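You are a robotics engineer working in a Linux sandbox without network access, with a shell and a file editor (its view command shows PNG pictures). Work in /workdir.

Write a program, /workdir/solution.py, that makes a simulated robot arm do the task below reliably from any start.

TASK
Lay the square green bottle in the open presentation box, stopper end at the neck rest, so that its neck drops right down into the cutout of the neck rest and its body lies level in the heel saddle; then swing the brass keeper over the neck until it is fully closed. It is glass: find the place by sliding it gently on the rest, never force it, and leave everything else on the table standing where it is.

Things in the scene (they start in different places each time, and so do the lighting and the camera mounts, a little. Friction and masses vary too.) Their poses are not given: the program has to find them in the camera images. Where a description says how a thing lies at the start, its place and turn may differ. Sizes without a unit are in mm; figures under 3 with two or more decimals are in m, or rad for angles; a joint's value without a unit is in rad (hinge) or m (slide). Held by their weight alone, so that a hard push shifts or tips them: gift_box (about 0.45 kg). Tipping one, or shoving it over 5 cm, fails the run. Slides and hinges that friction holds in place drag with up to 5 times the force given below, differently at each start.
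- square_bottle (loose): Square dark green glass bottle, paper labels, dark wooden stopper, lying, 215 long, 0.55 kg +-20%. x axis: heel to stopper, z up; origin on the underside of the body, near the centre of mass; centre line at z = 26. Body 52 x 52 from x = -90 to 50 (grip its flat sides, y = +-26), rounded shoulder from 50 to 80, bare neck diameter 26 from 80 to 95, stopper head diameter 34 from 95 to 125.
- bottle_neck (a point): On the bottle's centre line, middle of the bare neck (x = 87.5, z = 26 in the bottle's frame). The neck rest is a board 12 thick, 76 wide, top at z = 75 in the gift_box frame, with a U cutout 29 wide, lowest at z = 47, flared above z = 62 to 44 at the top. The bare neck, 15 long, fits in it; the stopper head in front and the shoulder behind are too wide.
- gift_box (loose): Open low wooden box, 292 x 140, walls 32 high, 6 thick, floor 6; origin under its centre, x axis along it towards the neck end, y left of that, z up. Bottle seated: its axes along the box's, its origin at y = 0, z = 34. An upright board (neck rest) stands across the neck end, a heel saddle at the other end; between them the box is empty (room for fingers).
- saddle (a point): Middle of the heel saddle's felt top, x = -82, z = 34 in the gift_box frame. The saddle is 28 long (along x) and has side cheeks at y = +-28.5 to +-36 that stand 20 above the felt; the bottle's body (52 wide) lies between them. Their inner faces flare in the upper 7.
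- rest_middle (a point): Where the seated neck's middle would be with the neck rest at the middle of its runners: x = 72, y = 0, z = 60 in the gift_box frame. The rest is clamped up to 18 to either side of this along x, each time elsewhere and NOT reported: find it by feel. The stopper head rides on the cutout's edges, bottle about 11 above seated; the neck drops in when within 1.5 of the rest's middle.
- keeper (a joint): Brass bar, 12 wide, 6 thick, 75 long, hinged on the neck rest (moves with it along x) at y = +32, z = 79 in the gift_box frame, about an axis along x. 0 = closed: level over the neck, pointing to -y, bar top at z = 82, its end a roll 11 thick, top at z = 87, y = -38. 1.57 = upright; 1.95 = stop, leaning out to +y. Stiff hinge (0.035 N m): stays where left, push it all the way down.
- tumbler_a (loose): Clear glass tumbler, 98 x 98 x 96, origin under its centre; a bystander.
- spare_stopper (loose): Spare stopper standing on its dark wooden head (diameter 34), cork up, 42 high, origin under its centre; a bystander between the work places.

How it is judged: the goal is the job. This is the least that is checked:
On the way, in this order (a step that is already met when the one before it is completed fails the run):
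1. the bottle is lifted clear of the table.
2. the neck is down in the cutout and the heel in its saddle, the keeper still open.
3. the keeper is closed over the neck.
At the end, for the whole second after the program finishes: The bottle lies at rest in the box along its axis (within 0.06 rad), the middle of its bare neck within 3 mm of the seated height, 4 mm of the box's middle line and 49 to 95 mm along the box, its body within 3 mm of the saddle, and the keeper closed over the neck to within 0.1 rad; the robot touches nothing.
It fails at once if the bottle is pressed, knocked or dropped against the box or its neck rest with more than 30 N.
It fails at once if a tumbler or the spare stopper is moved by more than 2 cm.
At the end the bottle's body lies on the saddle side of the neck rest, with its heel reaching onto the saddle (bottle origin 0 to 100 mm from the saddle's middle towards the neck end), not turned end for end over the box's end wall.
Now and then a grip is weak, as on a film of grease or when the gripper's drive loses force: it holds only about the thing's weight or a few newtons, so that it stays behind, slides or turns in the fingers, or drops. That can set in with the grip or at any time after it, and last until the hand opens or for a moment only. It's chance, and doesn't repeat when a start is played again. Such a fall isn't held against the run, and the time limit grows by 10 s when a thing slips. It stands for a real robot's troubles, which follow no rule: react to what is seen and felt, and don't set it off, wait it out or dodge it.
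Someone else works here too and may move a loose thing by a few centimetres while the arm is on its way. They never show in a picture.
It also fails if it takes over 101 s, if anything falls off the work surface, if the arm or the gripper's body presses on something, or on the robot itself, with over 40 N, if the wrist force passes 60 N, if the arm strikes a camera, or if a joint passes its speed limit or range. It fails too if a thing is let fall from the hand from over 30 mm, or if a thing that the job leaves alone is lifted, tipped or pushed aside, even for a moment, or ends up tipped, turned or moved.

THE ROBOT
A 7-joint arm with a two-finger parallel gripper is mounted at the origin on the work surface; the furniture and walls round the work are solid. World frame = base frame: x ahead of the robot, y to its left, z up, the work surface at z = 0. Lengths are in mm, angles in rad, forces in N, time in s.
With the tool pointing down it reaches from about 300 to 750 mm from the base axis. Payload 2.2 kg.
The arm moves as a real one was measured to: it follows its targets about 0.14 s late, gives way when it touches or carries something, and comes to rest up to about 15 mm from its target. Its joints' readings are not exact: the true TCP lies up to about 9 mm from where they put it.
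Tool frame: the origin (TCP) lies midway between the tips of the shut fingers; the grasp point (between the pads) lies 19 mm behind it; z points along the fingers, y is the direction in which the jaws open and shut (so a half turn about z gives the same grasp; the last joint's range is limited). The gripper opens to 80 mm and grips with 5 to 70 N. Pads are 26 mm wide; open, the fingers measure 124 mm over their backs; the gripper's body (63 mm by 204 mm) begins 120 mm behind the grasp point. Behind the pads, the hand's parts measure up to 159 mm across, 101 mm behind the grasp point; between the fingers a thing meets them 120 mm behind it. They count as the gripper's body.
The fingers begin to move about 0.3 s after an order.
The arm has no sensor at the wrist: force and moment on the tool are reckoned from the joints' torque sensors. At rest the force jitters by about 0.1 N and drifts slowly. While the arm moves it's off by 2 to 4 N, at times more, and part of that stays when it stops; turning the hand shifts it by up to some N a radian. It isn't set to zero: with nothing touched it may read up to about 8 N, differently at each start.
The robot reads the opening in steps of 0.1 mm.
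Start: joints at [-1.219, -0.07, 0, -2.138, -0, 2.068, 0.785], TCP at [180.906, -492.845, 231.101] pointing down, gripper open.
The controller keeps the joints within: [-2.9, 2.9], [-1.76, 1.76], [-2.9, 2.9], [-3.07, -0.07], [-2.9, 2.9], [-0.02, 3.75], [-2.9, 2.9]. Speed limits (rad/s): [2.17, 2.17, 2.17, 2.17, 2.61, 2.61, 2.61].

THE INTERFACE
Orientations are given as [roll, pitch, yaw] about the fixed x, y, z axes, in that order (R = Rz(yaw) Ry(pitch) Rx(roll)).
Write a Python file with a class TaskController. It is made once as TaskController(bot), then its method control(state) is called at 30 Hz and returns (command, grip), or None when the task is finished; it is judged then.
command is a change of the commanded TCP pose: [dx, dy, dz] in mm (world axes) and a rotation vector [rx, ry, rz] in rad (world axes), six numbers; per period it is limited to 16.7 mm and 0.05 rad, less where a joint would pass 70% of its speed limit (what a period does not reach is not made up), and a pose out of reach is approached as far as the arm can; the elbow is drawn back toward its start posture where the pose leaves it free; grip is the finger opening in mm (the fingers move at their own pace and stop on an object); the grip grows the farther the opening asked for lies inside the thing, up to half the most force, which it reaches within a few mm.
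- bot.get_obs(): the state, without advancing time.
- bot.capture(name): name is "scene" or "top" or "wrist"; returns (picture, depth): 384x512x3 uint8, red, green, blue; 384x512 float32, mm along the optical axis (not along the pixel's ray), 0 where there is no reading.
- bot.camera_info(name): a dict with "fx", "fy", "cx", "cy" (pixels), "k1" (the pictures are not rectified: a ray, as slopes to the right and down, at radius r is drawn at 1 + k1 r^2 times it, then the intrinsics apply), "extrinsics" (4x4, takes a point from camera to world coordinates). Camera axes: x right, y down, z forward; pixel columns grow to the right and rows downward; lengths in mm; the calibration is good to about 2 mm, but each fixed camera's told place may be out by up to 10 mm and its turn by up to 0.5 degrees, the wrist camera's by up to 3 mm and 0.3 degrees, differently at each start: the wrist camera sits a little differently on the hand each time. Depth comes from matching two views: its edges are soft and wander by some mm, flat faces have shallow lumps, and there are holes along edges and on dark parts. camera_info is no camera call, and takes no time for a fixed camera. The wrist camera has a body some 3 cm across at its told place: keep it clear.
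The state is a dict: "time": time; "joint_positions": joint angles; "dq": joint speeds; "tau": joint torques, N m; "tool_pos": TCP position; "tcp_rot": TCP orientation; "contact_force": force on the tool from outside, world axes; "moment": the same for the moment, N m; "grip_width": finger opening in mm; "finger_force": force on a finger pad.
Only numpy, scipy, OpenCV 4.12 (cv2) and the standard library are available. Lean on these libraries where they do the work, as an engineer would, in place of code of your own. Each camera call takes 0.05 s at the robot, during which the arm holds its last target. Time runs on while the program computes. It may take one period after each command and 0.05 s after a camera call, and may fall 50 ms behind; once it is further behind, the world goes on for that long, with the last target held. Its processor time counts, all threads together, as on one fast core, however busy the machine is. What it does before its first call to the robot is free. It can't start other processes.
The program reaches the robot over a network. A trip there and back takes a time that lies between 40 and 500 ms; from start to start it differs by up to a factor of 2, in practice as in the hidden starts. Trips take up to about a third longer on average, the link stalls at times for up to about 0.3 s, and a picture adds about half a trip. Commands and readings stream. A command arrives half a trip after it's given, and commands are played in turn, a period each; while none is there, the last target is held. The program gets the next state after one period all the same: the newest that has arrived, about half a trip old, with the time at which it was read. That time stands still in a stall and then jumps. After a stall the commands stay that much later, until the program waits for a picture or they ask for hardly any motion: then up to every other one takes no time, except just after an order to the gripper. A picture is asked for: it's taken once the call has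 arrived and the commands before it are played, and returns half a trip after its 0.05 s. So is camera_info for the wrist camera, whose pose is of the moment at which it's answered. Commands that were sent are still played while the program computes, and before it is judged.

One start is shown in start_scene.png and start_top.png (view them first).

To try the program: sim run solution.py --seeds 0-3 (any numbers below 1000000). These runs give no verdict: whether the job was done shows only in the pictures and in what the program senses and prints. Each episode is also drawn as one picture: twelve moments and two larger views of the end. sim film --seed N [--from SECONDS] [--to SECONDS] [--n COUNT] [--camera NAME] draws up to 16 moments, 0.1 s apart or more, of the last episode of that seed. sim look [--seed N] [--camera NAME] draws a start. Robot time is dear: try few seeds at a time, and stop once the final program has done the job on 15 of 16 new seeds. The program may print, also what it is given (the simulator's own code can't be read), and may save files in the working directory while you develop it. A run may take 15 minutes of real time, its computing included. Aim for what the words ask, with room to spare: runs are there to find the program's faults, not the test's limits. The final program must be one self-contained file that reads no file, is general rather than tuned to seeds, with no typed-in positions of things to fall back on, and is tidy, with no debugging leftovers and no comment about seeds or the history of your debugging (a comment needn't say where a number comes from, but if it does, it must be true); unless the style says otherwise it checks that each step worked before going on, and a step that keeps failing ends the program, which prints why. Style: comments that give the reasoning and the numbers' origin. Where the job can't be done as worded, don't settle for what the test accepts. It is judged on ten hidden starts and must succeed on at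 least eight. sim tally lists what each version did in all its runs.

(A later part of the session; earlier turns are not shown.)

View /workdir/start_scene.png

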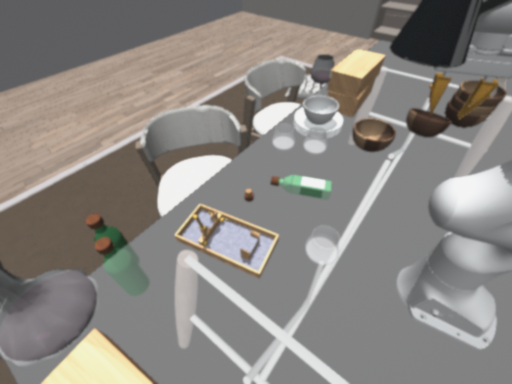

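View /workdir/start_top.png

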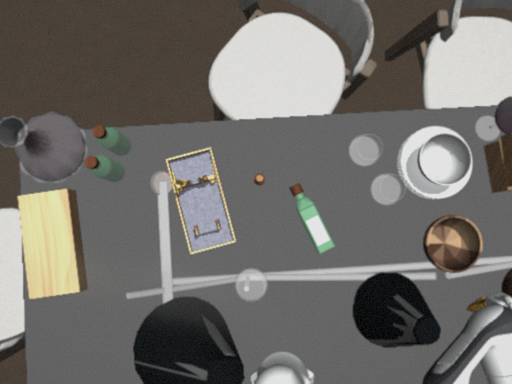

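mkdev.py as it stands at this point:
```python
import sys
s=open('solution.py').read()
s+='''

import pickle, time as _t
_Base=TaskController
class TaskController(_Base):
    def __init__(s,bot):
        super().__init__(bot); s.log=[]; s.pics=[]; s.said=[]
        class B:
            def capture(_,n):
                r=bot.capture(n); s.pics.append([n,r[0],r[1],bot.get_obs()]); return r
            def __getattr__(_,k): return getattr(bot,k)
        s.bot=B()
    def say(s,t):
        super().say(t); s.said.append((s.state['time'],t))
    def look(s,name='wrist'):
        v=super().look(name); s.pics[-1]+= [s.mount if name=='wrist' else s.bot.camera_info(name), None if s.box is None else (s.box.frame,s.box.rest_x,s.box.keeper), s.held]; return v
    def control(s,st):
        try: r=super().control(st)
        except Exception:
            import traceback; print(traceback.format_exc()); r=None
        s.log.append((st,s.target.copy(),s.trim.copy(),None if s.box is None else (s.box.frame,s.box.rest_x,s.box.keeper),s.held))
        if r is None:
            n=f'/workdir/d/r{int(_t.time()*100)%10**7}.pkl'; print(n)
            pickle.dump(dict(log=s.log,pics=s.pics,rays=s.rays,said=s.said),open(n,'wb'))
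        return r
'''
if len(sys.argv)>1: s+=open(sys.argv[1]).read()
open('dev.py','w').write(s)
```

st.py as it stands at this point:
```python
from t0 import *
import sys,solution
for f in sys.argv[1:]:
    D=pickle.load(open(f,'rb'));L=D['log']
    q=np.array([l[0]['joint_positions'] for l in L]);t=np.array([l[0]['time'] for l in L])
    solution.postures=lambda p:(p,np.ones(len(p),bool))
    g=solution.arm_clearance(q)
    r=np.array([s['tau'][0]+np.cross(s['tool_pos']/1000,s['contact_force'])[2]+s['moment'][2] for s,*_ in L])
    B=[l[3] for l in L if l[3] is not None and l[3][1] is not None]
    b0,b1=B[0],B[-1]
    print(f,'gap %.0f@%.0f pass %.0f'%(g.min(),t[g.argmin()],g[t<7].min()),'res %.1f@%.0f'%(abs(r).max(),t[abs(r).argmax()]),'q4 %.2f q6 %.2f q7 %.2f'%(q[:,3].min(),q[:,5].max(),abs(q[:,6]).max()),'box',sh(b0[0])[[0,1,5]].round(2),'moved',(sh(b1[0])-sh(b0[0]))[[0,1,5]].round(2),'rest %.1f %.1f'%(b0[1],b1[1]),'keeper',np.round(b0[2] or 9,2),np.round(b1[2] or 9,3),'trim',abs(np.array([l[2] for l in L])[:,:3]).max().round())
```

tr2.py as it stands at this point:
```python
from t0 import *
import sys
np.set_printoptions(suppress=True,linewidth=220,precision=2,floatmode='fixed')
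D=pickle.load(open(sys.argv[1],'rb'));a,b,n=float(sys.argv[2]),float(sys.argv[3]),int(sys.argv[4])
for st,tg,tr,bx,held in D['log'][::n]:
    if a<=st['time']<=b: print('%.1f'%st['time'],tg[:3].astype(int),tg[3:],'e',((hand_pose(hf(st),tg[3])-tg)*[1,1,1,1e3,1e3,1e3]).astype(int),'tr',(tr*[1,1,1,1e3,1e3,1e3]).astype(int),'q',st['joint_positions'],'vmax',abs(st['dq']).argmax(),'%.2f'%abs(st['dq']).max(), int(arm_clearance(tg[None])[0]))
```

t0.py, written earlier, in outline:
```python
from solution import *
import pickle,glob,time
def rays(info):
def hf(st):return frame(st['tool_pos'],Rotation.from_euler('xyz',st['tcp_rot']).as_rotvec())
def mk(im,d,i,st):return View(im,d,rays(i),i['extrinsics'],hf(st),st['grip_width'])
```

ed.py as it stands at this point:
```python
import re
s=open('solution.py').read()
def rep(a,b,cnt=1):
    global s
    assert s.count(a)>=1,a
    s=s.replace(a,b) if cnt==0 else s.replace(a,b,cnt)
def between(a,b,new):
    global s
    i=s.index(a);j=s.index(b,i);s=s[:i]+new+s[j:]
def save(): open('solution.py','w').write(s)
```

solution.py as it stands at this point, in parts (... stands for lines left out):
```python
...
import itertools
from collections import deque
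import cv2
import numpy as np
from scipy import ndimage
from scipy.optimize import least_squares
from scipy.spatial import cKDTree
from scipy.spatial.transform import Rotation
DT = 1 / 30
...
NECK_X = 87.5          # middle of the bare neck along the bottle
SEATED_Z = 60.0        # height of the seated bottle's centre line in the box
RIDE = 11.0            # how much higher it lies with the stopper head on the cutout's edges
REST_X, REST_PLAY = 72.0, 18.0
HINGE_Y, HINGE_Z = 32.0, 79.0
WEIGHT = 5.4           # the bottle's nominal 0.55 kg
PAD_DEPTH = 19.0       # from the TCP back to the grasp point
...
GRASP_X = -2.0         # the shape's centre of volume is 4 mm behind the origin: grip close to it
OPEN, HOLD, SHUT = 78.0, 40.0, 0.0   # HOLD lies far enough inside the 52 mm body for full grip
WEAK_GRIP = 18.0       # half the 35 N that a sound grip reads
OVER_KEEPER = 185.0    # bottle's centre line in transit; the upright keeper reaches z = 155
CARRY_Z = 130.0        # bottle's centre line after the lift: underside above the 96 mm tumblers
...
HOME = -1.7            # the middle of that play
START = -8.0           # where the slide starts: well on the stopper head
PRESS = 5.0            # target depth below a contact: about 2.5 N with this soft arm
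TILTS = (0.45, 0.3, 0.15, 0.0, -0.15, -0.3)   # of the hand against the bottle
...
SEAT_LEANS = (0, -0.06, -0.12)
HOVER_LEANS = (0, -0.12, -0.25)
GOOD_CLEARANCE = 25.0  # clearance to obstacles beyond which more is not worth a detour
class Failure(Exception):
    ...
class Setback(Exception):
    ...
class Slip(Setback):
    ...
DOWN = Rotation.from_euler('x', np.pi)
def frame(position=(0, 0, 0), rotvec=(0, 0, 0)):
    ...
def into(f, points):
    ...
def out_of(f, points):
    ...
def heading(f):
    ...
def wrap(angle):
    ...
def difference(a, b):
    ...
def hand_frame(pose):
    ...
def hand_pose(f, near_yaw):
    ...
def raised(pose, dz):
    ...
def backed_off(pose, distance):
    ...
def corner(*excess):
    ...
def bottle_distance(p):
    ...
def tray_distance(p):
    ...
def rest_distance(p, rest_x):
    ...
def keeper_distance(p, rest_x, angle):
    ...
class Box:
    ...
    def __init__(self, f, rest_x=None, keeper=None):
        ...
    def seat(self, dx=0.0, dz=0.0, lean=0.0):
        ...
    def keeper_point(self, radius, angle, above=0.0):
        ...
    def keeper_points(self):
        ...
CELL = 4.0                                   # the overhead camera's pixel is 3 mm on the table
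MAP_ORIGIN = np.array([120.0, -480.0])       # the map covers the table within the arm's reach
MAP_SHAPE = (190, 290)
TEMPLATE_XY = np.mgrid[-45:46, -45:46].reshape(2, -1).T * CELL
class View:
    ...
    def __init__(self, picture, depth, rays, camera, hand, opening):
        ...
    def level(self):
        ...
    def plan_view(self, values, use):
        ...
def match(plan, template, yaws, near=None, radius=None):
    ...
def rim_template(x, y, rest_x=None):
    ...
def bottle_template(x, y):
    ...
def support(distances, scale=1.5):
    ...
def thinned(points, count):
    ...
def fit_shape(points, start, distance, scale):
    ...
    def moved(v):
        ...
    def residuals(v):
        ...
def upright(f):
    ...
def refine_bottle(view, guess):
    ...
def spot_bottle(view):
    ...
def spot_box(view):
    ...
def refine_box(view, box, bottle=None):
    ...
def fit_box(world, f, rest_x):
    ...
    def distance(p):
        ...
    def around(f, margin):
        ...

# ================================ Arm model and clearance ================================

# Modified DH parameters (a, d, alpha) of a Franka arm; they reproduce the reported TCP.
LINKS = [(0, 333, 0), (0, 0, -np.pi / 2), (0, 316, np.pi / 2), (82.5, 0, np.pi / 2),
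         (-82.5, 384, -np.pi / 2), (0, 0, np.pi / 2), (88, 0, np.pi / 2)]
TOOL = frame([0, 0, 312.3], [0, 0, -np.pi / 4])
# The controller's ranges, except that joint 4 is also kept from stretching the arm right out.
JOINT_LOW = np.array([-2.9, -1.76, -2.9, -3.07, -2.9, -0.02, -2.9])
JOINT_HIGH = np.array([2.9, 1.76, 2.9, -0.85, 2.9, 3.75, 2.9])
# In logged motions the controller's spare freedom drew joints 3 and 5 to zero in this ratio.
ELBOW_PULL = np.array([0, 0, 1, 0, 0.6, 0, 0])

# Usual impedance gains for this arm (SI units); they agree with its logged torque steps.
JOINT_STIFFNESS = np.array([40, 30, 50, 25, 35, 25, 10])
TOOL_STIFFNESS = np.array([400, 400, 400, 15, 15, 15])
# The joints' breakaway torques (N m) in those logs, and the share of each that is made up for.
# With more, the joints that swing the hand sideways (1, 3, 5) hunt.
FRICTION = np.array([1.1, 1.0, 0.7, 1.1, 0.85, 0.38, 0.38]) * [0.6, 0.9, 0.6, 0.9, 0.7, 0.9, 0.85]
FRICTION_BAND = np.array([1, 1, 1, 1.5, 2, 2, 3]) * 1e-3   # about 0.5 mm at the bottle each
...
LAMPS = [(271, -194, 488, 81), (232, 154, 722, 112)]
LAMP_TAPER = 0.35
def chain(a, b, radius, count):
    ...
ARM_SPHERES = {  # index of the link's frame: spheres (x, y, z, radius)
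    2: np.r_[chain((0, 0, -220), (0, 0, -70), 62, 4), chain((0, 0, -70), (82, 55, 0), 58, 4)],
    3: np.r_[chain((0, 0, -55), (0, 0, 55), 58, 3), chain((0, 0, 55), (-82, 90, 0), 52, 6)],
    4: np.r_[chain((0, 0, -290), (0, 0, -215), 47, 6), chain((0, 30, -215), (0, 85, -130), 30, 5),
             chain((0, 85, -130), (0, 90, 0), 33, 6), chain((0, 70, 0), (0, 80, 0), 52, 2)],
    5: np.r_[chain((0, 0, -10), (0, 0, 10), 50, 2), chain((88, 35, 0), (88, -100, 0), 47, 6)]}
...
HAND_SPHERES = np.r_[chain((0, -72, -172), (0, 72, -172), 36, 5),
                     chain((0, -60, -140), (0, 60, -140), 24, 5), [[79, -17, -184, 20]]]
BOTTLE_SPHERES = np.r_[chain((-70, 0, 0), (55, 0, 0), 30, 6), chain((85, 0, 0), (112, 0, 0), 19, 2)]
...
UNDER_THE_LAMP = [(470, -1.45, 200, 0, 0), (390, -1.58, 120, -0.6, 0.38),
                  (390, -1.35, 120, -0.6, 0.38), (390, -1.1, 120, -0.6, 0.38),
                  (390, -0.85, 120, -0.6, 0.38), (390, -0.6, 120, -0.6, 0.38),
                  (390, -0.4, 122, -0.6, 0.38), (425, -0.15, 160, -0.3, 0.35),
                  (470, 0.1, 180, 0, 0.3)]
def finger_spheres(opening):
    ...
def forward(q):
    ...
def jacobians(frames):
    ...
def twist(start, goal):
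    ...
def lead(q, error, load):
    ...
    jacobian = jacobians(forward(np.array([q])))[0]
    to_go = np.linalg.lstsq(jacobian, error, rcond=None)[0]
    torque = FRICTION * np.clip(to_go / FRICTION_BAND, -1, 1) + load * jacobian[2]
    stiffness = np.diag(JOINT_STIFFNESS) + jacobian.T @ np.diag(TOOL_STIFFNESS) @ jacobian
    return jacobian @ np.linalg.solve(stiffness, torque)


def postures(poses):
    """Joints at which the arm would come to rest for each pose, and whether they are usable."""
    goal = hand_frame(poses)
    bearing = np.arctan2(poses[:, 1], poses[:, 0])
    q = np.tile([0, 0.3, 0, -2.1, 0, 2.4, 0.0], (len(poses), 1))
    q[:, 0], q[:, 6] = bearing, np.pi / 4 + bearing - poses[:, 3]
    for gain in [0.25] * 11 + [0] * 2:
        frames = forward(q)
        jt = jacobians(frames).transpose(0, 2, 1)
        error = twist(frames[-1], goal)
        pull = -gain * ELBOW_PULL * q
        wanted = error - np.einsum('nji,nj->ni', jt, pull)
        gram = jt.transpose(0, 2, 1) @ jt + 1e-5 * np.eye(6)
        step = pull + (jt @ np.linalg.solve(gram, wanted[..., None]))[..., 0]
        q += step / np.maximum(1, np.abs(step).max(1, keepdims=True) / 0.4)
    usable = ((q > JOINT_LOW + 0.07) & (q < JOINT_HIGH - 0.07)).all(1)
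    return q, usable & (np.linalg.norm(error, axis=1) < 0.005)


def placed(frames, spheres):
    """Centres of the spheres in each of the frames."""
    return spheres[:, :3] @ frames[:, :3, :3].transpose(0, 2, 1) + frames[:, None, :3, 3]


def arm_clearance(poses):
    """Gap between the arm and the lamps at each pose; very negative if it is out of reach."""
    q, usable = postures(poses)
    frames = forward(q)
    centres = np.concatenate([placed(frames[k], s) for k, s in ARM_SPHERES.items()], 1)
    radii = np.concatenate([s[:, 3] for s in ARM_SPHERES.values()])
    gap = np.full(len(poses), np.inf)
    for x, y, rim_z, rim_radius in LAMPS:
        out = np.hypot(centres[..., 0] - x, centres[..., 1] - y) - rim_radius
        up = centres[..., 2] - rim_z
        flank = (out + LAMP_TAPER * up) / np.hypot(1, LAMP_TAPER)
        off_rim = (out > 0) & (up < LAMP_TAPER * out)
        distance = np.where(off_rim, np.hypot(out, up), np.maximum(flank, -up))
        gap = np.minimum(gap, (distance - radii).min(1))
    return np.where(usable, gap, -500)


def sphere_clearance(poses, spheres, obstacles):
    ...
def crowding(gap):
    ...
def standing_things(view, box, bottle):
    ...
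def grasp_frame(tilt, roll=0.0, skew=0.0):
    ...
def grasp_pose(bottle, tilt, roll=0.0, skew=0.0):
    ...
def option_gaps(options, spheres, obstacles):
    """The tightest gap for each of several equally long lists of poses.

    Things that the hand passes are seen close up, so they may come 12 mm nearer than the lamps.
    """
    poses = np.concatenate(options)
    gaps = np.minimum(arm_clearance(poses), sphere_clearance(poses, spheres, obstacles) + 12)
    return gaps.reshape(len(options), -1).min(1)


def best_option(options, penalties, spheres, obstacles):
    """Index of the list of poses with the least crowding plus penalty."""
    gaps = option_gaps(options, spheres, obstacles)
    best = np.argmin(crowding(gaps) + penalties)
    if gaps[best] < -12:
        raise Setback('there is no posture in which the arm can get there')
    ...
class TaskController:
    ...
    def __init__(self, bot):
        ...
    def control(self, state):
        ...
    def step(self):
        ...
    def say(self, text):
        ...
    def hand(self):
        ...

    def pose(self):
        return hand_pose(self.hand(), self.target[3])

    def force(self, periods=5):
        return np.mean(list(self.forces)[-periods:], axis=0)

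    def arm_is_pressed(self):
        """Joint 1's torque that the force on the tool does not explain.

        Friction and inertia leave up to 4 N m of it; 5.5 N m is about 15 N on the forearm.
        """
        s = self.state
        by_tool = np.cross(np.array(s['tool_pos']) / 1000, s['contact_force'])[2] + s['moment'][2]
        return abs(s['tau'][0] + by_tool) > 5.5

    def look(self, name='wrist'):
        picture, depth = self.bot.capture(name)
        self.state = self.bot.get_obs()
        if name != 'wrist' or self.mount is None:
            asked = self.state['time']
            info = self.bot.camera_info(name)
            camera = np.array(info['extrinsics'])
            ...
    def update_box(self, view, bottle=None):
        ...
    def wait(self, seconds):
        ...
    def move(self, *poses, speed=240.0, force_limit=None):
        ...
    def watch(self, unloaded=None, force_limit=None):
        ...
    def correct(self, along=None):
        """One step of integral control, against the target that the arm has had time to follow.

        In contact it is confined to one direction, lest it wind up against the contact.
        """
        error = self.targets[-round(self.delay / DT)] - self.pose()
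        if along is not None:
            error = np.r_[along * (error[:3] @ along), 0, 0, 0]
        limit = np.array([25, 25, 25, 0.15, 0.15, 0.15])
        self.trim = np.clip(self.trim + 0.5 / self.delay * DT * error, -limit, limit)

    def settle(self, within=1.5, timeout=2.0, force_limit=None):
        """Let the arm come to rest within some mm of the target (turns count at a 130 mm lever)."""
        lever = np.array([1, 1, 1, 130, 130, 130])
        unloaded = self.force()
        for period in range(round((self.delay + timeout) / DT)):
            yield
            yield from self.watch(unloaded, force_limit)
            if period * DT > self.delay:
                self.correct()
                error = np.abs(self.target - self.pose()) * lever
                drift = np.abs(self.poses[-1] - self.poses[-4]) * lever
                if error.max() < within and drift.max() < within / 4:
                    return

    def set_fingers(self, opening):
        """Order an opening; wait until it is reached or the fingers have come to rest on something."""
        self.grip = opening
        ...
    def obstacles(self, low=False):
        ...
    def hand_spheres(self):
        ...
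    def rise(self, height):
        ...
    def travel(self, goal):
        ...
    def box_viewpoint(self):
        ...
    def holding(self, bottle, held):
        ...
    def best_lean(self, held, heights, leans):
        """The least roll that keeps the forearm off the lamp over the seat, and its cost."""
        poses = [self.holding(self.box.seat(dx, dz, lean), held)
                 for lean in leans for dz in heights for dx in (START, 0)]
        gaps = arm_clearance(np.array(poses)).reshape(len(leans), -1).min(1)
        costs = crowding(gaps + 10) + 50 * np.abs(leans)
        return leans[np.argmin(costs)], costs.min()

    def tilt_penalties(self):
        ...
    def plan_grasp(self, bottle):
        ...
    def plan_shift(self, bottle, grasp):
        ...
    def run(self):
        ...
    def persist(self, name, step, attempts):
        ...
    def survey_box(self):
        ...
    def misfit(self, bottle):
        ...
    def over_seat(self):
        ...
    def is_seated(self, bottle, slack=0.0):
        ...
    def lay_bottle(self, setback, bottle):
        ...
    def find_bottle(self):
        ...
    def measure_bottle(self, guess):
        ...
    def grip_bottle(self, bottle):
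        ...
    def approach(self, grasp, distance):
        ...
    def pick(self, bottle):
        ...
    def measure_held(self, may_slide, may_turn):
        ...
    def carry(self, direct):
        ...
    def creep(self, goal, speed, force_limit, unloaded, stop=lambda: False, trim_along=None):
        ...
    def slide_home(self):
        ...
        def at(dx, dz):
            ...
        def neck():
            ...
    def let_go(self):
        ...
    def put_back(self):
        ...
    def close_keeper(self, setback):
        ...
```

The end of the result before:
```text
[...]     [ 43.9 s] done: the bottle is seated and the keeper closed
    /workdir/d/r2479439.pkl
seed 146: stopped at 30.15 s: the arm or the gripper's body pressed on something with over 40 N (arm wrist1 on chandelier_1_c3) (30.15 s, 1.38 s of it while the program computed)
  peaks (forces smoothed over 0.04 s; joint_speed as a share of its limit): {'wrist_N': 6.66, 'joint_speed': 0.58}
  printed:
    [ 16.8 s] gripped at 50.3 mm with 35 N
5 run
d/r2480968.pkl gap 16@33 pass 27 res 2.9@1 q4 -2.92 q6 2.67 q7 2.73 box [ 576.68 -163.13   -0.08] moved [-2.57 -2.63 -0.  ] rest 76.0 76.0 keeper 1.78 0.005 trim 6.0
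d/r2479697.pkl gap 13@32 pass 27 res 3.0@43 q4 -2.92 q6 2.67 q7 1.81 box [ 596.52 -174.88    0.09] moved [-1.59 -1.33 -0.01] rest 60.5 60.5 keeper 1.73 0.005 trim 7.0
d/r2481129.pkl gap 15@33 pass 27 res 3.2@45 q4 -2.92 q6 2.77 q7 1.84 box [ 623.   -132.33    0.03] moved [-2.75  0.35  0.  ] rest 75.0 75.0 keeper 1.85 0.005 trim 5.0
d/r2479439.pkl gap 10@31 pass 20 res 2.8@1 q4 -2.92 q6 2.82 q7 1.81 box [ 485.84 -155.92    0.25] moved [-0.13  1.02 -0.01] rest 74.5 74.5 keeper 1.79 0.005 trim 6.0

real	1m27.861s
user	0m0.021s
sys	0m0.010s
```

```bash
cd /workdir; sim film --seed 146 --from 20 --to 30.1 --n 12 --camera top; cat > x2.py <<'E'

class TaskController(TaskController):
    def control(s,st):
        r=super().control(st)
        s.k=getattr(s,'k',0)+1
        if s.k%3==0:
            if not hasattr(s,'fh'): s.fh=open(f'/workdir/d/live{int(_t.time()*100)%10**7}.pkl','wb',buffering=0)
            s.fh.write(pickle.dumps(s.log[-1]))
        return r
E
python3 mkdev.py x2.py; sim run dev.py --seeds 146; ls -t pics | head -4
```

```text
picture: /workdir/pics/part_0_146.png
seed 146: ran (50.2 s, 1.87 s of it while the program computed)
  peaks (forces smoothed over 0.04 s; joint_speed as a share of its limit): {'wrist_N': 8.84, 'joint_speed': 0.45}
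  printed:
    [ 16.4 s] gripped at 50.3 mm with 35 N
    [ 27.9 s] resting at [-6.6 -0.1  8.3] mm, [-0.1  2.   0.4] N
    [ 30.7 s] slid to [-0.   1.3  5.8] mm, [-1.3  0.4 -0.2] N
    [ 31.9 s] lowered to [-0.4  0.7  0.8] mm, [-1.6 -1.2  2.7] N
    [ 32.3 s] misfit [[0.1, 0.6, 0.4], [0.1, -0.1, 0.5]]
    [ 37.8 s] seated; neck and heel are off by [[0.1, 1.1, 0.3], [0.1, 1.0, 0.4]] mm
    [ 46.2 s] keeper pressed with [-0.3  1.8  6.8] N
    [ 48.6 s] done: the bottle is seated and the keeper closed
    /workdir/d/r2492092.pkl
seed 146 drawn, picture: /workdir/pics/film_32_146.png
1 run
film_32_146.png
part_0_146.png
film_31_146.png
film_31_135.png
```

View /workdir/pics/part_0_146.png

View /workdir/pics/film_31_146.png

```bash
cd /workdir; python3 st.py d/r2492092.pkl; python3 tr2.py d/r2492092.pkl 18 40 12
```

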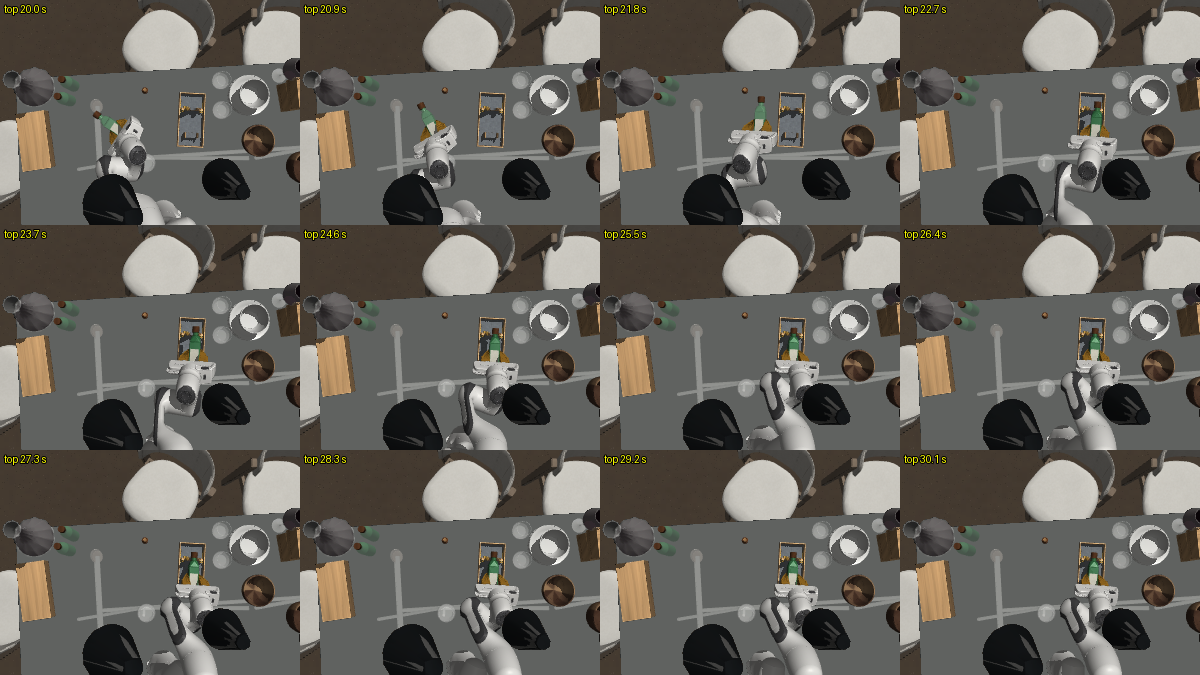

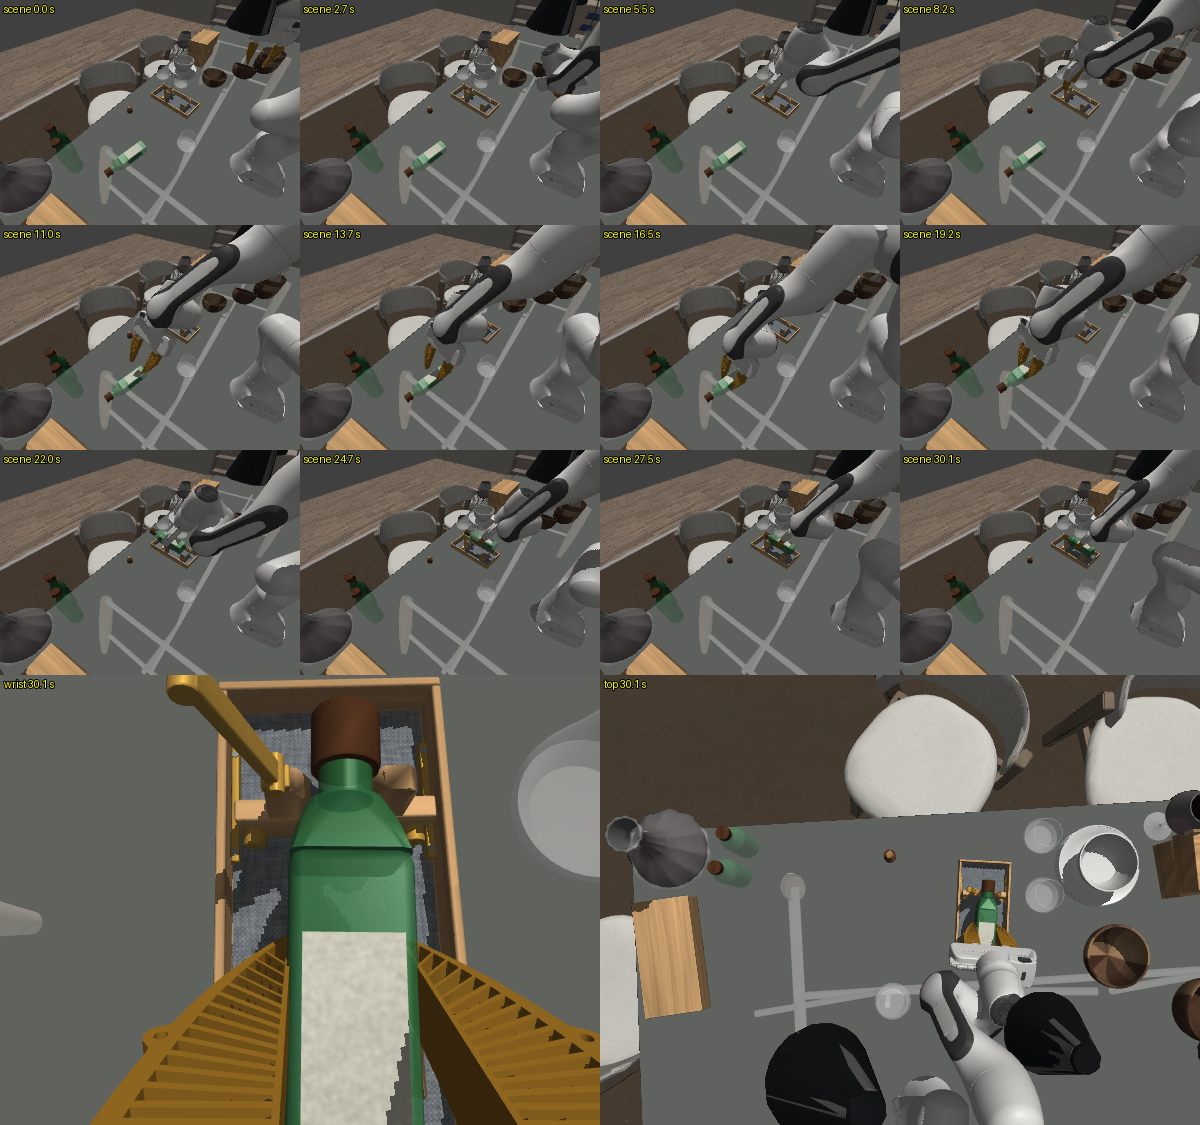

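```text
d/r2492092.pkl gap 4@23 pass 25 res 2.9@1 q4 -2.92 q6 3.05 q7 1.81 box [ 499.7  -172.55   -0.09] moved [-1.45 -0.88  0.  ] rest 56.0 56.0 keeper 1.89 -0.01 trim 6.0
18.3 [461 308  90] [ 1.38 -0.01  0.30] e [  1   1 -53   0  -3   0] tr [ 0  0  4 -2 -3  5] q [ 0.43  0.24  0.12 -2.39  0.55  2.78 -0.55] vmax 4 0.16 40
18.6 [461 304 116] [ 1.37 -0.01  0.30] e [  0   5 -16  16   1  -1] tr [ 0  0  4 -2 -3  5] q [ 0.43  0.09  0.10 -2.39  0.45  2.64 -0.45] vmax 1 0.45 34
19.1 [462 229 124] [ 1.14 -0.05  0.30] e [  2  65  -6 193  33   2] tr [ 0  0  4 -2 -3  5] q [ 0.43  0.03  0.07 -2.41  0.43  2.62 -0.40] vmax 3 0.27 33
19.4 [463 133 135] [ 0.84 -0.10  0.30] e [  6  76 -13 234  41 -10] tr [ 0  0  4 -2 -3  5] q [ 0.38 -0.10  0.01 -2.58  0.36  2.72 -0.22] vmax 6 0.57 47
19.8 [464  38 146] [ 0.55 -0.15  0.31] e [  1  77 -11 247  48 -10] tr [ 0  0  4 -2 -3  5] q [ 0.23 -0.25  0.01 -2.72  0.22  2.77  0.01] vmax 6 0.63 70
20.3 [465 -56 157] [ 0.25 -0.20  0.31] e [ -1  74 -11 231  49  -8] tr [ 0  0  4 -2 -3  5] q [-0.02 -0.34  0.06 -2.80  0.06  2.79  0.27] vmax 0 0.63 50
20.7 [ 466 -147  168] [-0.03 -0.24  0.32] e [ -5  71 -11 219  45  -9] tr [ 0  0  4 -2 -3  5] q [-0.27 -0.37  0.15 -2.80 -0.09  2.79  0.51] vmax 6 0.66 11
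21.1 [ 466 -166  170] [-0.09 -0.25  0.32] e [-4 11  0 37  3 -9] tr [ 0  0  4 -2 -3  5] q [-0.49 -0.34  0.22 -2.72 -0.25  2.74  0.74] vmax 6 0.31 4
21.9 [ 465 -167  167] [-0.09 -0.26  0.31] e [-2  2  0  3  8 -8] tr [ 0  0  4 -2 -4  5] q [-0.51 -0.31  0.22 -2.71 -0.27  2.74  0.78] vmax 0 0.00 7
22.3 [ 465 -166  148] [-0.09 -0.21  0.31] e [ -2   1  18   0 -50  -7] tr [ 0  0  4 -2 -4  5] q [-0.51 -0.31  0.22 -2.71 -0.30  2.74  0.80] vmax 5 0.07 15
22.7 [ 466 -165  105] [-0.09 -0.08  0.31] e [  -6   -1   37   -4 -100    0] tr [ 0  0  4 -2 -4  5] q [-0.46 -0.26  0.14 -2.73 -0.20  2.82  0.71] vmax 4 0.52 14
23.1 [ 466 -164   80] [-0.09 -0.01  0.31] e [ -7   0  16  -2 -38 -10] tr [ 0  0  4 -2 -4  5] q [-0.32 -0.12 -0.02 -2.73  0.11  2.91  0.42] vmax 4 0.91 26
23.5 [ 466 -164   80] [-0.09 -0.01  0.31] e [ -4   0  -2   0   0 -15] tr [ 0  0  4 -2 -4  5] q [-0.27 -0.05 -0.06 -2.70  0.28  2.93  0.27] vmax 4 0.03 26
23.9 [ 466 -164   80] [-0.09 -0.01  0.31] e [ -3   0  -2   0   0 -14] tr [ 2  0  5 -2 -4 13] q [-0.27 -0.05 -0.06 -2.70  0.29  2.93  0.27] vmax 4 0.02 26
24.8 [ 466 -164   79] [-0.09 -0.01  0.31] e [ 0  0  0  0  0 -2] tr [ 4  0  6 -2 -4 18] q [-0.26 -0.05 -0.06 -2.70  0.31  2.94  0.25] vmax 0 0.00 26
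25.2 [ 466 -164   68] [-0.09 -0.01  0.31] e [ 0  0 11 -2  0  1] tr [ 4  0  6 -2 -4 18] q [-0.26 -0.05 -0.06 -2.70  0.33  2.95  0.23] vmax 4 0.14 20
25.6 [ 467 -163   61] [-0.08 -0.01  0.31] e [-1  0  6 -1  1  1] tr [ 4  0  6 -2 -4 18] q [-0.25 -0.02 -0.06 -2.70  0.41  2.98  0.16] vmax 4 0.19 17
26.0 [ 467 -163   61] [-0.08 -0.01  0.31] e [0 1 0 1 0 0] tr [ 4  0  6 -2 -4 18] q [-0.25  0.00 -0.05 -2.70  0.44  3.00  0.14] vmax 3 0.00 17
26.4 [ 467 -163   60] [-0.08 -0.01  0.31] e [0 0 2 1 0 3] tr [ 4 -1  5 -2 -4 17] q [-0.25  0.00 -0.05 -2.69  0.44  3.00  0.14] vmax 5 0.00 17
26.8 [ 467 -163   56] [-0.08 -0.01  0.31] e [0 1 4 0 2 2] tr [ 4 -1  5 -2 -4 17] q [-0.25  0.01 -0.05 -2.69  0.45  3.00  0.13] vmax 4 0.07 15
27.2 [ 467 -163   52] [-0.08 -0.01  0.31] e [0 0 6 1 0 5] tr [ 4 -1  5 -2 -4 17] q [-0.25  0.02 -0.05 -2.69  0.48  3.01  0.11] vmax 4 0.07 13
27.6 [ 467 -163   50] [-0.08 -0.01  0.31] e [ 1  0  4 -2 -1  8] tr [ 4 -1  5 -2 -4 17] q [-0.25  0.03 -0.04 -2.69  0.51  3.02  0.09] vmax 4 0.07 12
28.0 [ 467 -163   50] [-0.08 -0.01  0.31] e [ 0  0  3 -1  0  7] tr [ 4 -1  5 -2 -4 17] q [-0.26  0.04 -0.03 -2.69  0.51  3.03  0.08] vmax 2 0.01 12
28.4 [ 469 -164   50] [-0.08 -0.01  0.31] e [ 0  0  3 -1  0  8] tr [ 3 -1  5 -2 -4 17] q [-0.26  0.04 -0.02 -2.69  0.51  3.03  0.08] vmax 2 0.02 11
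28.8 [ 470 -164   50] [-0.08 -0.01  0.31] e [-1  0  3 -1  0  8] tr [ 3 -1  5 -2 -4 17] q [-0.27  0.04 -0.01 -2.69  0.51  3.03  0.08] vmax 2 0.02 10
29.2 [ 472 -164   50] [-0.08 -0.01  0.31] e [0 0 3 0 0 8] tr [ 3 -1  5 -2 -4 17] q [-0.28  0.04 -0.01 -2.68  0.51  3.03  0.08] vmax 1 0.03 9
29.6 [ 474 -164   50] [-0.08 -0.01  0.31] e [-1  1  1  3  0  6] tr [ 2 -1  5 -2 -4 17] q [-0.28  0.05 -0.00 -2.67  0.51  3.03  0.08] vmax 4 0.01 9
30.0 [ 475 -164   50] [-0.08 -0.01  0.31] e [-1  1  1  3 -1  6] tr [ 3 -1  5 -2 -4 17] q [-0.29  0.05  0.00 -2.67  0.50  3.03  0.09] vmax 0 0.01 8
30.4 [ 477 -164   50] [-0.08 -0.01  0.31] e [-1  1  1  3 -1  5] tr [ 3 -1  5 -2 -4 17] q [-0.29  0.06  0.01 -2.67  0.50  3.02  0.10] vmax 4 0.02 7
30.8 [ 476 -164   48] [-0.08 -0.01  0.31] e [-1  1  2  4  0  4] tr [ 4 -1  5 -2 -4 17] q [-0.30  0.06  0.01 -2.67  0.49  3.02  0.10] vmax 4 0.02 6
31.2 [ 475 -164   44] [-0.08 -0.01  0.31] e [0 0 6 3 0 3] tr [ 4 -1  5 -2 -4 17] q [-0.31  0.06  0.02 -2.67  0.49  3.02  0.10] vmax 2 0.08 5
31.6 [ 473 -164   41] [-0.08 -0.01  0.31] e [1 0 5 1 0 4] tr [ 4 -1  5 -2 -4 17] q [-0.33  0.07  0.05 -2.66  0.52  3.04  0.08] vmax 4 0.08 4
32.5 [ 475 -163   46] [-0.08 -0.01  0.32] e [0 0 0 0 0 0] tr [ 4 -1  5 -2 -4 17] q [-0.34  0.07  0.06 -2.66  0.54  3.04  0.06] vmax 6 0.00 8
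32.8 [ 475 -163   46] [-0.08 -0.01  0.32] e [0 0 0 0 0 0] tr [ 4 -1  5 -2 -4 17] q [-0.34  0.07  0.07 -2.66  0.54  3.04  0.06] vmax 2 0.01 8
33.2 [ 474 -163   47] [-0.08 -0.01  0.32] e [ 2  1  0  3 -3  4] tr [ 4 -1  5 -2 -4 17] q [-0.35  0.07  0.07 -2.66  0.54  3.05  0.06] vmax 0 0.01 8
33.6 [ 463 -162   80] [-0.08 -0.01  0.32] e [ 15   0 -29   1  -5  10] tr [ 4 -1  5 -2 -4 17] q [-0.35  0.06  0.07 -2.67  0.52  3.04  0.08] vmax 4 0.26 29
34.0 [ 456 -162  103] [-0.08 -0.01  0.32] e [ 18   1 -15   3   0  13] tr [ 4 -1  5 -2 -4 17] q [-0.36 -0.06  0.06 -2.69  0.38  2.95  0.19] vmax 1 0.43 8
34.5 [ 462 -130  110] [-0.08 -0.02  0.31] e [  0 -30  -2   0  10  26] tr [ 4 -1  5 -2 -4 17] q [-0.38 -0.15  0.05 -2.73  0.33  2.90  0.24] vmax 6 0.21 12
34.9 [481 -45 130] [-0.08 -0.06  0.29] e [ -5 -59 -14   3  37  31] tr [ 4 -1  5 -2 -4 17] q [-0.38 -0.18  0.17 -2.73  0.16  2.87  0.51] vmax 6 0.99 63
35.2 [501  45 151] [-0.08 -0.11  0.26] e [-12 -62 -14   6  39  27] tr [ 4 -1  5 -2 -4 17] q [-0.38 -0.23  0.39 -2.68 -0.01  2.75  0.88] vmax 6 0.85 33
35.6 [517 107 168] [-0.08 -0.16  0.23] e [-11 -43  -5  -1  19  34] tr [ 4 -1  5 -2 -4 17] q [-0.35 -0.21  0.55 -2.53 -0.17  2.57  1.19] vmax 6 0.74 14
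36.0 [515  26 170] [-0.08 -0.20  0.21] e [ 4 74  5 -3 33 34] tr [ 4 -1  5 -2 -4 17] q [-0.28 -0.13  0.56 -2.40 -0.27  2.44  1.33] vmax 2 0.29 21
36.4 [511 -69 170] [-0.08 -0.25  0.18] e [12 88  0 -8 61 30] tr [ 4 -1  5 -2 -4 17] q [-0.28 -0.13  0.40 -2.42 -0.28  2.45  1.18] vmax 2 0.46 37
36.9 [ 507 -157  170] [-0.08 -0.29  0.15] e [ 7 71  1 -1 34 29] tr [ 4 -1  5 -2 -4 17] q [-0.31 -0.14  0.25 -2.44 -0.36  2.46  1.05] vmax 6 0.33 28
37.2 [ 506 -171  170] [-0.08 -0.30  0.15] e [ 0  6  3 -6  5 12] tr [ 4 -1  5 -2 -4 17] q [-0.37 -0.12  0.15 -2.42 -0.41  2.47  0.94] vmax 1 0.13 22
38.1 [ 512 -162  170] [-0.08 -0.30  0.13] e [-2 -9  1  1  0 25] tr [ 4 -1  5 -2 -4 17] q [-0.37 -0.09  0.14 -2.40 -0.42  2.47  0.93] vmax 5 0.00 34
38.5 [ 554 -104  170] [-0.09 -0.30  0.01] e [-35 -48   7   0 -11  97] tr [ 4 -1  5 -2 -4 17] q [-0.33 -0.06  0.16 -2.33 -0.42  2.37  0.98] vmax 5 0.65 35
38.9 [559 -98 165] [-0.09 -0.30  0.00] e [ 1  0  9  6 -9 20] tr [ 4 -1  5 -2 -4 17] q [-0.23  0.11  0.19 -2.09 -0.41  2.17  1.06] vmax 3 0.30 36
39.3 [559 -98 132] [-0.09 -0.30  0.00] e [ 6 -4 31 -2 -3 15] tr [ 4 -1  5 -2 -4 17] q [-0.21  0.15  0.16 -2.07 -0.40  2.18  1.06] vmax 5 0.22 39
39.7 [559 -98 125] [-0.09 -0.30  0.00] e [ 2  2  2  2  0 10] tr [ 4 -1  5 -2 -4 17] q [-0.17  0.19  0.13 -2.11 -0.42  2.25  1.10] vmax 2 0.08 40
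```

```bash
cd /workdir; cat > an19.py <<'E'
from t0 import *
import solution
Q0=np.array([-1.219,-0.07,0,-2.138,0,2.068,0.785])
X=[];Y=[];R_=[]
for f in sorted(glob.glob('d/r24*.pkl')):
    L=pickle.load(open(f,'rb'))['log'];q=np.array([l[0]['joint_positions'] for l in L]);t=np.array([l[0]['time'] for l in L]);tg=np.array([l[1] for l in L])
    N=np.linalg.svd(jacobians(forward(q)))[2][:,-1];N*=np.sign(N[:,2:3])
    y=(np.diff(q,axis=0)*N[1:]).sum(1);x=N[1:]*(Q0-q[1:])*np.minimum(np.diff(t),.1)[:,None]
    for i in range(0,len(y)-60,15):X.append(x[i:i+60].sum(0));Y.append(y[i:i+60].sum())
    R_.append((q[240::10],tg[232::10][:len(q[240::10])]))
X=np.array(X);Y=np.array(Y)
for cols in([0,1,2,3,4,5,6],[2],[2,4],[1,2,3,4,5],[2,4,6],[0,2,4]):
    c=np.linalg.lstsq(X[:,cols],Y,rcond=None)[0];print(cols,c,np.std(Y-X[:,cols]@c),Y.std())
q=np.vstack([r[0] for r in R_]);F=forward(q)[-1];tg=np.vstack([r[1] for r in R_]);P=np.array([hand_pose(f,t[3]) for f,t in zip(F,tg)])
old=solution.postures;solution.postures=lambda p:(p,np.ones(len(p),bool));true=solution.arm_clearance(q);solution.postures=old
m=(true<30)&(P[:,1]<0);G=[]
for w in(0,.3,.6,1):
    solution.ELBOW_PULL=np.array([0,0,1,0,w,0,0]);g=solution.arm_clearance(P[m]);G.append(g);print(w,np.percentile(g-true[m],[1,10,50,90,99]))
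print(np.percentile(np.minimum(G[0],G[3])-true[m],[1,10,50,90,99]))
E
python3 an19.py
```

```text
[0, 1, 2, 3, 4, 5, 6] [-0.002 -0.086  0.621  0.358  0.546  0.605  0.01 ] 0.027490934079695398 0.09119478729098532
[2] [0.353] 0.059430410593599214 0.09119478729098532
[2, 4] [0.628 0.363] 0.029028325000865326 0.09119478729098532
[1, 2, 3, 4, 5] [0.012 0.615 0.171 0.524 0.542] 0.028297158730038487 0.09119478729098532
[2, 4, 6] [0.631 0.365 0.004] 0.02884315163570797 0.09119478729098532
[0, 2, 4] [-0.002  0.626  0.359] 0.028942821240278978 0.09119478729098532
0 [-14.013  -8.602  -3.463   0.257   3.925]
0.3 [-9.709 -6.166 -2.537  1.82   6.901]
0.6 [-8.724 -5.114 -1.502  6.378 10.806]
1 [-8.406 -4.612 -1.03  10.118 18.205]
[-14.013  -8.603  -3.631   0.006   3.925]
```

```bash
cd /workdir; cat > e8.py <<'E'
from ed import *
between("# The controller's ranges, except","# Usual impedance",'''# The controller's ranges, narrowed in two places: joint 4 is kept from stretching the arm right
# out, and joint 6 from passing pi, where joints 5 and 7 line up and the elbow swings off.
JOINT_LOW = np.array([-2.9, -1.76, -2.9, -3.07, -2.9, -0.02, -2.9])
JOINT_HIGH = np.array([2.9, 1.76, 2.9, -0.85, 2.9, 3.2, 2.9])
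START_POSTURE = np.array([-1.219, -0.07, 0, -2.138, 0, 2.068, 0.785])
# In logged motions the controller's spare freedom drew joints 2 to 6 to the start posture, over
# some seconds. On arrival the elbow is still more or less upright, so both are allowed for.
ELBOW_SETTLED = np.array([0, 1, 1, 1, 1, 1, 0])
ELBOW_UPRIGHT = np.array([0, 0, 2, 0, 0, 0, 0])

''')
rep("def postures(poses):","def postures(poses, elbow=ELBOW_SETTLED):")
rep("for gain in [0.25] * 11 + [0] * 2:","for gain in [0.5] * 11 + [0] * 2:")
rep("pull = -gain * ELBOW_PULL * q","pull = gain * elbow * (START_POSTURE - q)")
between("def arm_clearance(","    frames = forward(q)\n    centres",'''def lamp_gap(q):
    """Gap between the arm and the lamps for each joint vector."""
''')
rep('''    return np.where(usable, gap, -500)
''','''    return gap


def arm_clearance(poses):
    """Gap between the arm and the lamps at each pose; very negative if it is out of reach."""
    gaps = [np.where(usable, lamp_gap(q), -500)
            for q, usable in (postures(poses, e) for e in (ELBOW_SETTLED, ELBOW_UPRIGHT))]
    return np.min(gaps, axis=0)
''')
between("    def arm_is_pressed(","    def look(",'''    def arm_is_pressed(self):
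        """Whether the arm, as its joints read, is into a lamp, or joint 1 feels a contact.

        Of joint 1's torque, the force on the tool explains all but 4 N m of friction and
        inertia; 5.5 N m is about 15 N on the forearm.
        """
        s = self.state
        by_tool = np.cross(np.array(s['tool_pos']) / 1000, s['contact_force'])[2] + s['moment'][2]
        return abs(s['tau'][0] + by_tool) > 5.5 or lamp_gap(np.array([s['joint_positions']]))[0] < -5

''')
rep("np.array([25, 25, 25, 0.15, 0.15, 0.15])","np.array([14, 14, 14, 0.1, 0.1, 0.1])   # so that it never pushes with more than 7 N")
rep('''                if error.max() < within and drift.max() < within / 4:
                    return
''','''                if error.max() < within and drift.max() < within / 4:
                    return
        if error.max() > max(within, 6):
            self.trim = free_trim
            raise Setback(f'the hand stays {error.max():.0f} mm from where it should be')
''')
rep("        lever = np.array([1, 1, 1, 130, 130, 130])\n        unloaded = self.force()","        lever = np.array([1, 1, 1, 130, 130, 130])\n        unloaded, free_trim = self.force(), self.trim")
rep("costs = crowding(gaps + 10) + 50 * np.abs(leans)","costs = crowding(gaps + 5) + 40 * np.abs(leans)")
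save()
E
python3 e8.py; sed -i 's/^    solution.postures=.*//; s/solution.arm_clearance(q)/solution.lamp_gap(q)/' st.py; cat > an20.py <<'E'
from t0 import *
import solution,time
R_=[]
for f in sorted(glob.glob('d/r24*.pkl')):
    L=pickle.load(open(f,'rb'))['log'];q=np.array([l[0]['joint_positions'] for l in L]);tg=np.array([l[1] for l in L])
    R_.append((q[240::10],tg[232::10][:len(q[240::10])]))
q=np.vstack([r[0] for r in R_]);F=forward(q)[-1];tg=np.vstack([r[1] for r in R_]);P=np.array([hand_pose(f,t[3]) for f,t in zip(F,tg)])
true=lamp_gap(q);m=(true<30)&(P[:,1]<0);g=arm_clearance(P);print(np.percentile((g-true)[m&(g>-400)],[1,10,50,90,99]),(g<-400).mean())
print(P[g<-400][:10],q[g<-400][:10])
c=TaskController(None)
for y in(-140,-178):
 for x in(460,500,540,580,630):
  for yaw in(-.25,0,.25):
    c.box=Box(frame([x,y,0],[0,0,yaw]),60);t=time.time();k=np.argmin(c.tilt_penalties());t=time.time()-t;held=np.linalg.inv(grasp_frame(TILTS[k]))
    l1=c.best_lean(held,(0,33),SEAT_LEANS)[0];l2=c.best_lean(held,(125,),HOVER_LEANS)[0]
    P=np.array([c.holding(c.box.seat(0,0,l1),held),c.holding(c.box.seat(-8,33,l1),held),c.holding(c.box.seat(-8,79,(l1+l2)/2),held),c.holding(c.box.seat(-8,125,l2),held)])
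    print(x,y,yaw,TILTS[k],l1,l2,arm_clearance(P).round(),arm_clearance(backed_off(P[0],60)[None]).round(),round(t,2))
E
OMP_NUM_THREADS=1 python3 an20.py
```

```text
Traceback (most recent call last):
  File "/workdir/an20.py", line 8, in <module>
    true=lamp_gap(q);m=(true<30)&(P[:,1]<0);g=arm_clearance(P);print(np.percentile((g-true)[m&(g>-400)],[1,10,50,90,99]),(g<-400).mean())
  File "/workdir/solution.py", line 553, in lamp_gap
    gap = np.full(len(poses), np.inf)
                      ^^^^^
NameError: name 'poses' is not defined
```

```bash
cd /workdir; sed -i 's/gap = np.full(len(poses), np.inf)/gap = np.full(len(q), np.inf)/' solution.py; OMP_NUM_THREADS=1 python3 an20.py; wc -l solution.py
```

```text
[-22.037 -12.627  -4.42   -0.593   2.139] 0.0
[] []
460 -140 -0.25 0.3 0 -0.25 [33. 35. 24. 10.] [11.] 0.13
460 -140 0 0.3 0 -0.25 [34. 31. -3. 10.] [7.] 0.13
460 -140 0.25 -0.3 -0.12 0 [18. 26. 34. 38.] [39.] 0.12
500 -140 -0.25 0.3 0 -0.25 [15. 38. 42. 13.] [24.] 0.13
500 -140 0 0.45 0 -0.25 [35. 48. 10. 10.] [28.] 0.13
500 -140 0.25 -0.3 -0.06 0 [19. 23. 29. 36.] [37.] 0.12
540 -140 -0.25 -0.15 -0.06 0 [16. 21. 25. 31.] [28.] 0.13
540 -140 0 -0.15 -0.06 0 [15. 19. 25. 31.] [29.] 0.13
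540 -140 0.25 -0.3 -0.06 0 [17. 29. 37. 41.] [33.] 0.12
580 -140 -0.25 0.0 -0.06 0 [19. 23. 29. 35.] [30.] 0.12
580 -140 0 0.0 -0.12 0 [18. 23. 27. 30.] [33.] 0.13
580 -140 0.25 -0.15 -0.06 0 [13. 26. 31. 35.] [32.] 0.13
630 -140 -0.25 0.15 0 0 [15. 21. 28. 37.] [25.] 0.13
630 -140 0 0.15 -0.06 0 [14. 17. 23. 28.] [23.] 0.13
630 -140 0.25 0.0 -0.12 0 [10. 23. 31. 32.] [33.] 0.13
460 -178 -0.25 0.3 0 -0.25 [17. 31. -1. -4.] [7.] 0.13
460 -178 0 0.3 0 -0.25 [ 12.  31. -12. -19.] [7.] 0.13
460 -178 0.25 -0.3 -0.12 0 [-5.  4. 12. 20.] [19.] 0.13
500 -178 -0.25 -0.3 -0.12 -0.12 [ 2.  5. 13. 22.] [17.] 0.13
500 -178 0 -0.3 -0.12 0 [ 4.  7.  9. 11.] [22.] 0.13
500 -178 0.25 -0.3 -0.12 0 [ 4.  8. 12. 16.] [24.] 0.13
540 -178 -0.25 -0.15 -0.12 0 [ 5.  8.  9. 11.] [19.] 0.12
540 -178 0 -0.3 -0.12 0 [ 0. 13. 19. 19.] [16.] 0.13
540 -178 0.25 -0.3 -0.12 0 [ 6. 19. 21. 23.] [25.] 0.13
580 -178 -0.25 0.0 -0.12 0 [ 6. 10. 12. 15.] [20.] 0.12
580 -178 0 -0.15 -0.12 0 [ 1. 14. 18. 18.] [20.] 0.13
580 -178 0.25 -0.15 -0.12 0 [ 2. 13. 15. 17.] [25.] 0.13
630 -178 -0.25 0.15 -0.12 0 [ 4. 13. 15. 18.] [21.] 0.13
630 -178 0 0.0 -0.12 0 [-3.  9. 18. 19.] [19.] 0.13
630 -178 0.25 0.0 -0.12 0 [-7.  6. 13. 15.] [18.] 0.13
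1280 solution.py
```

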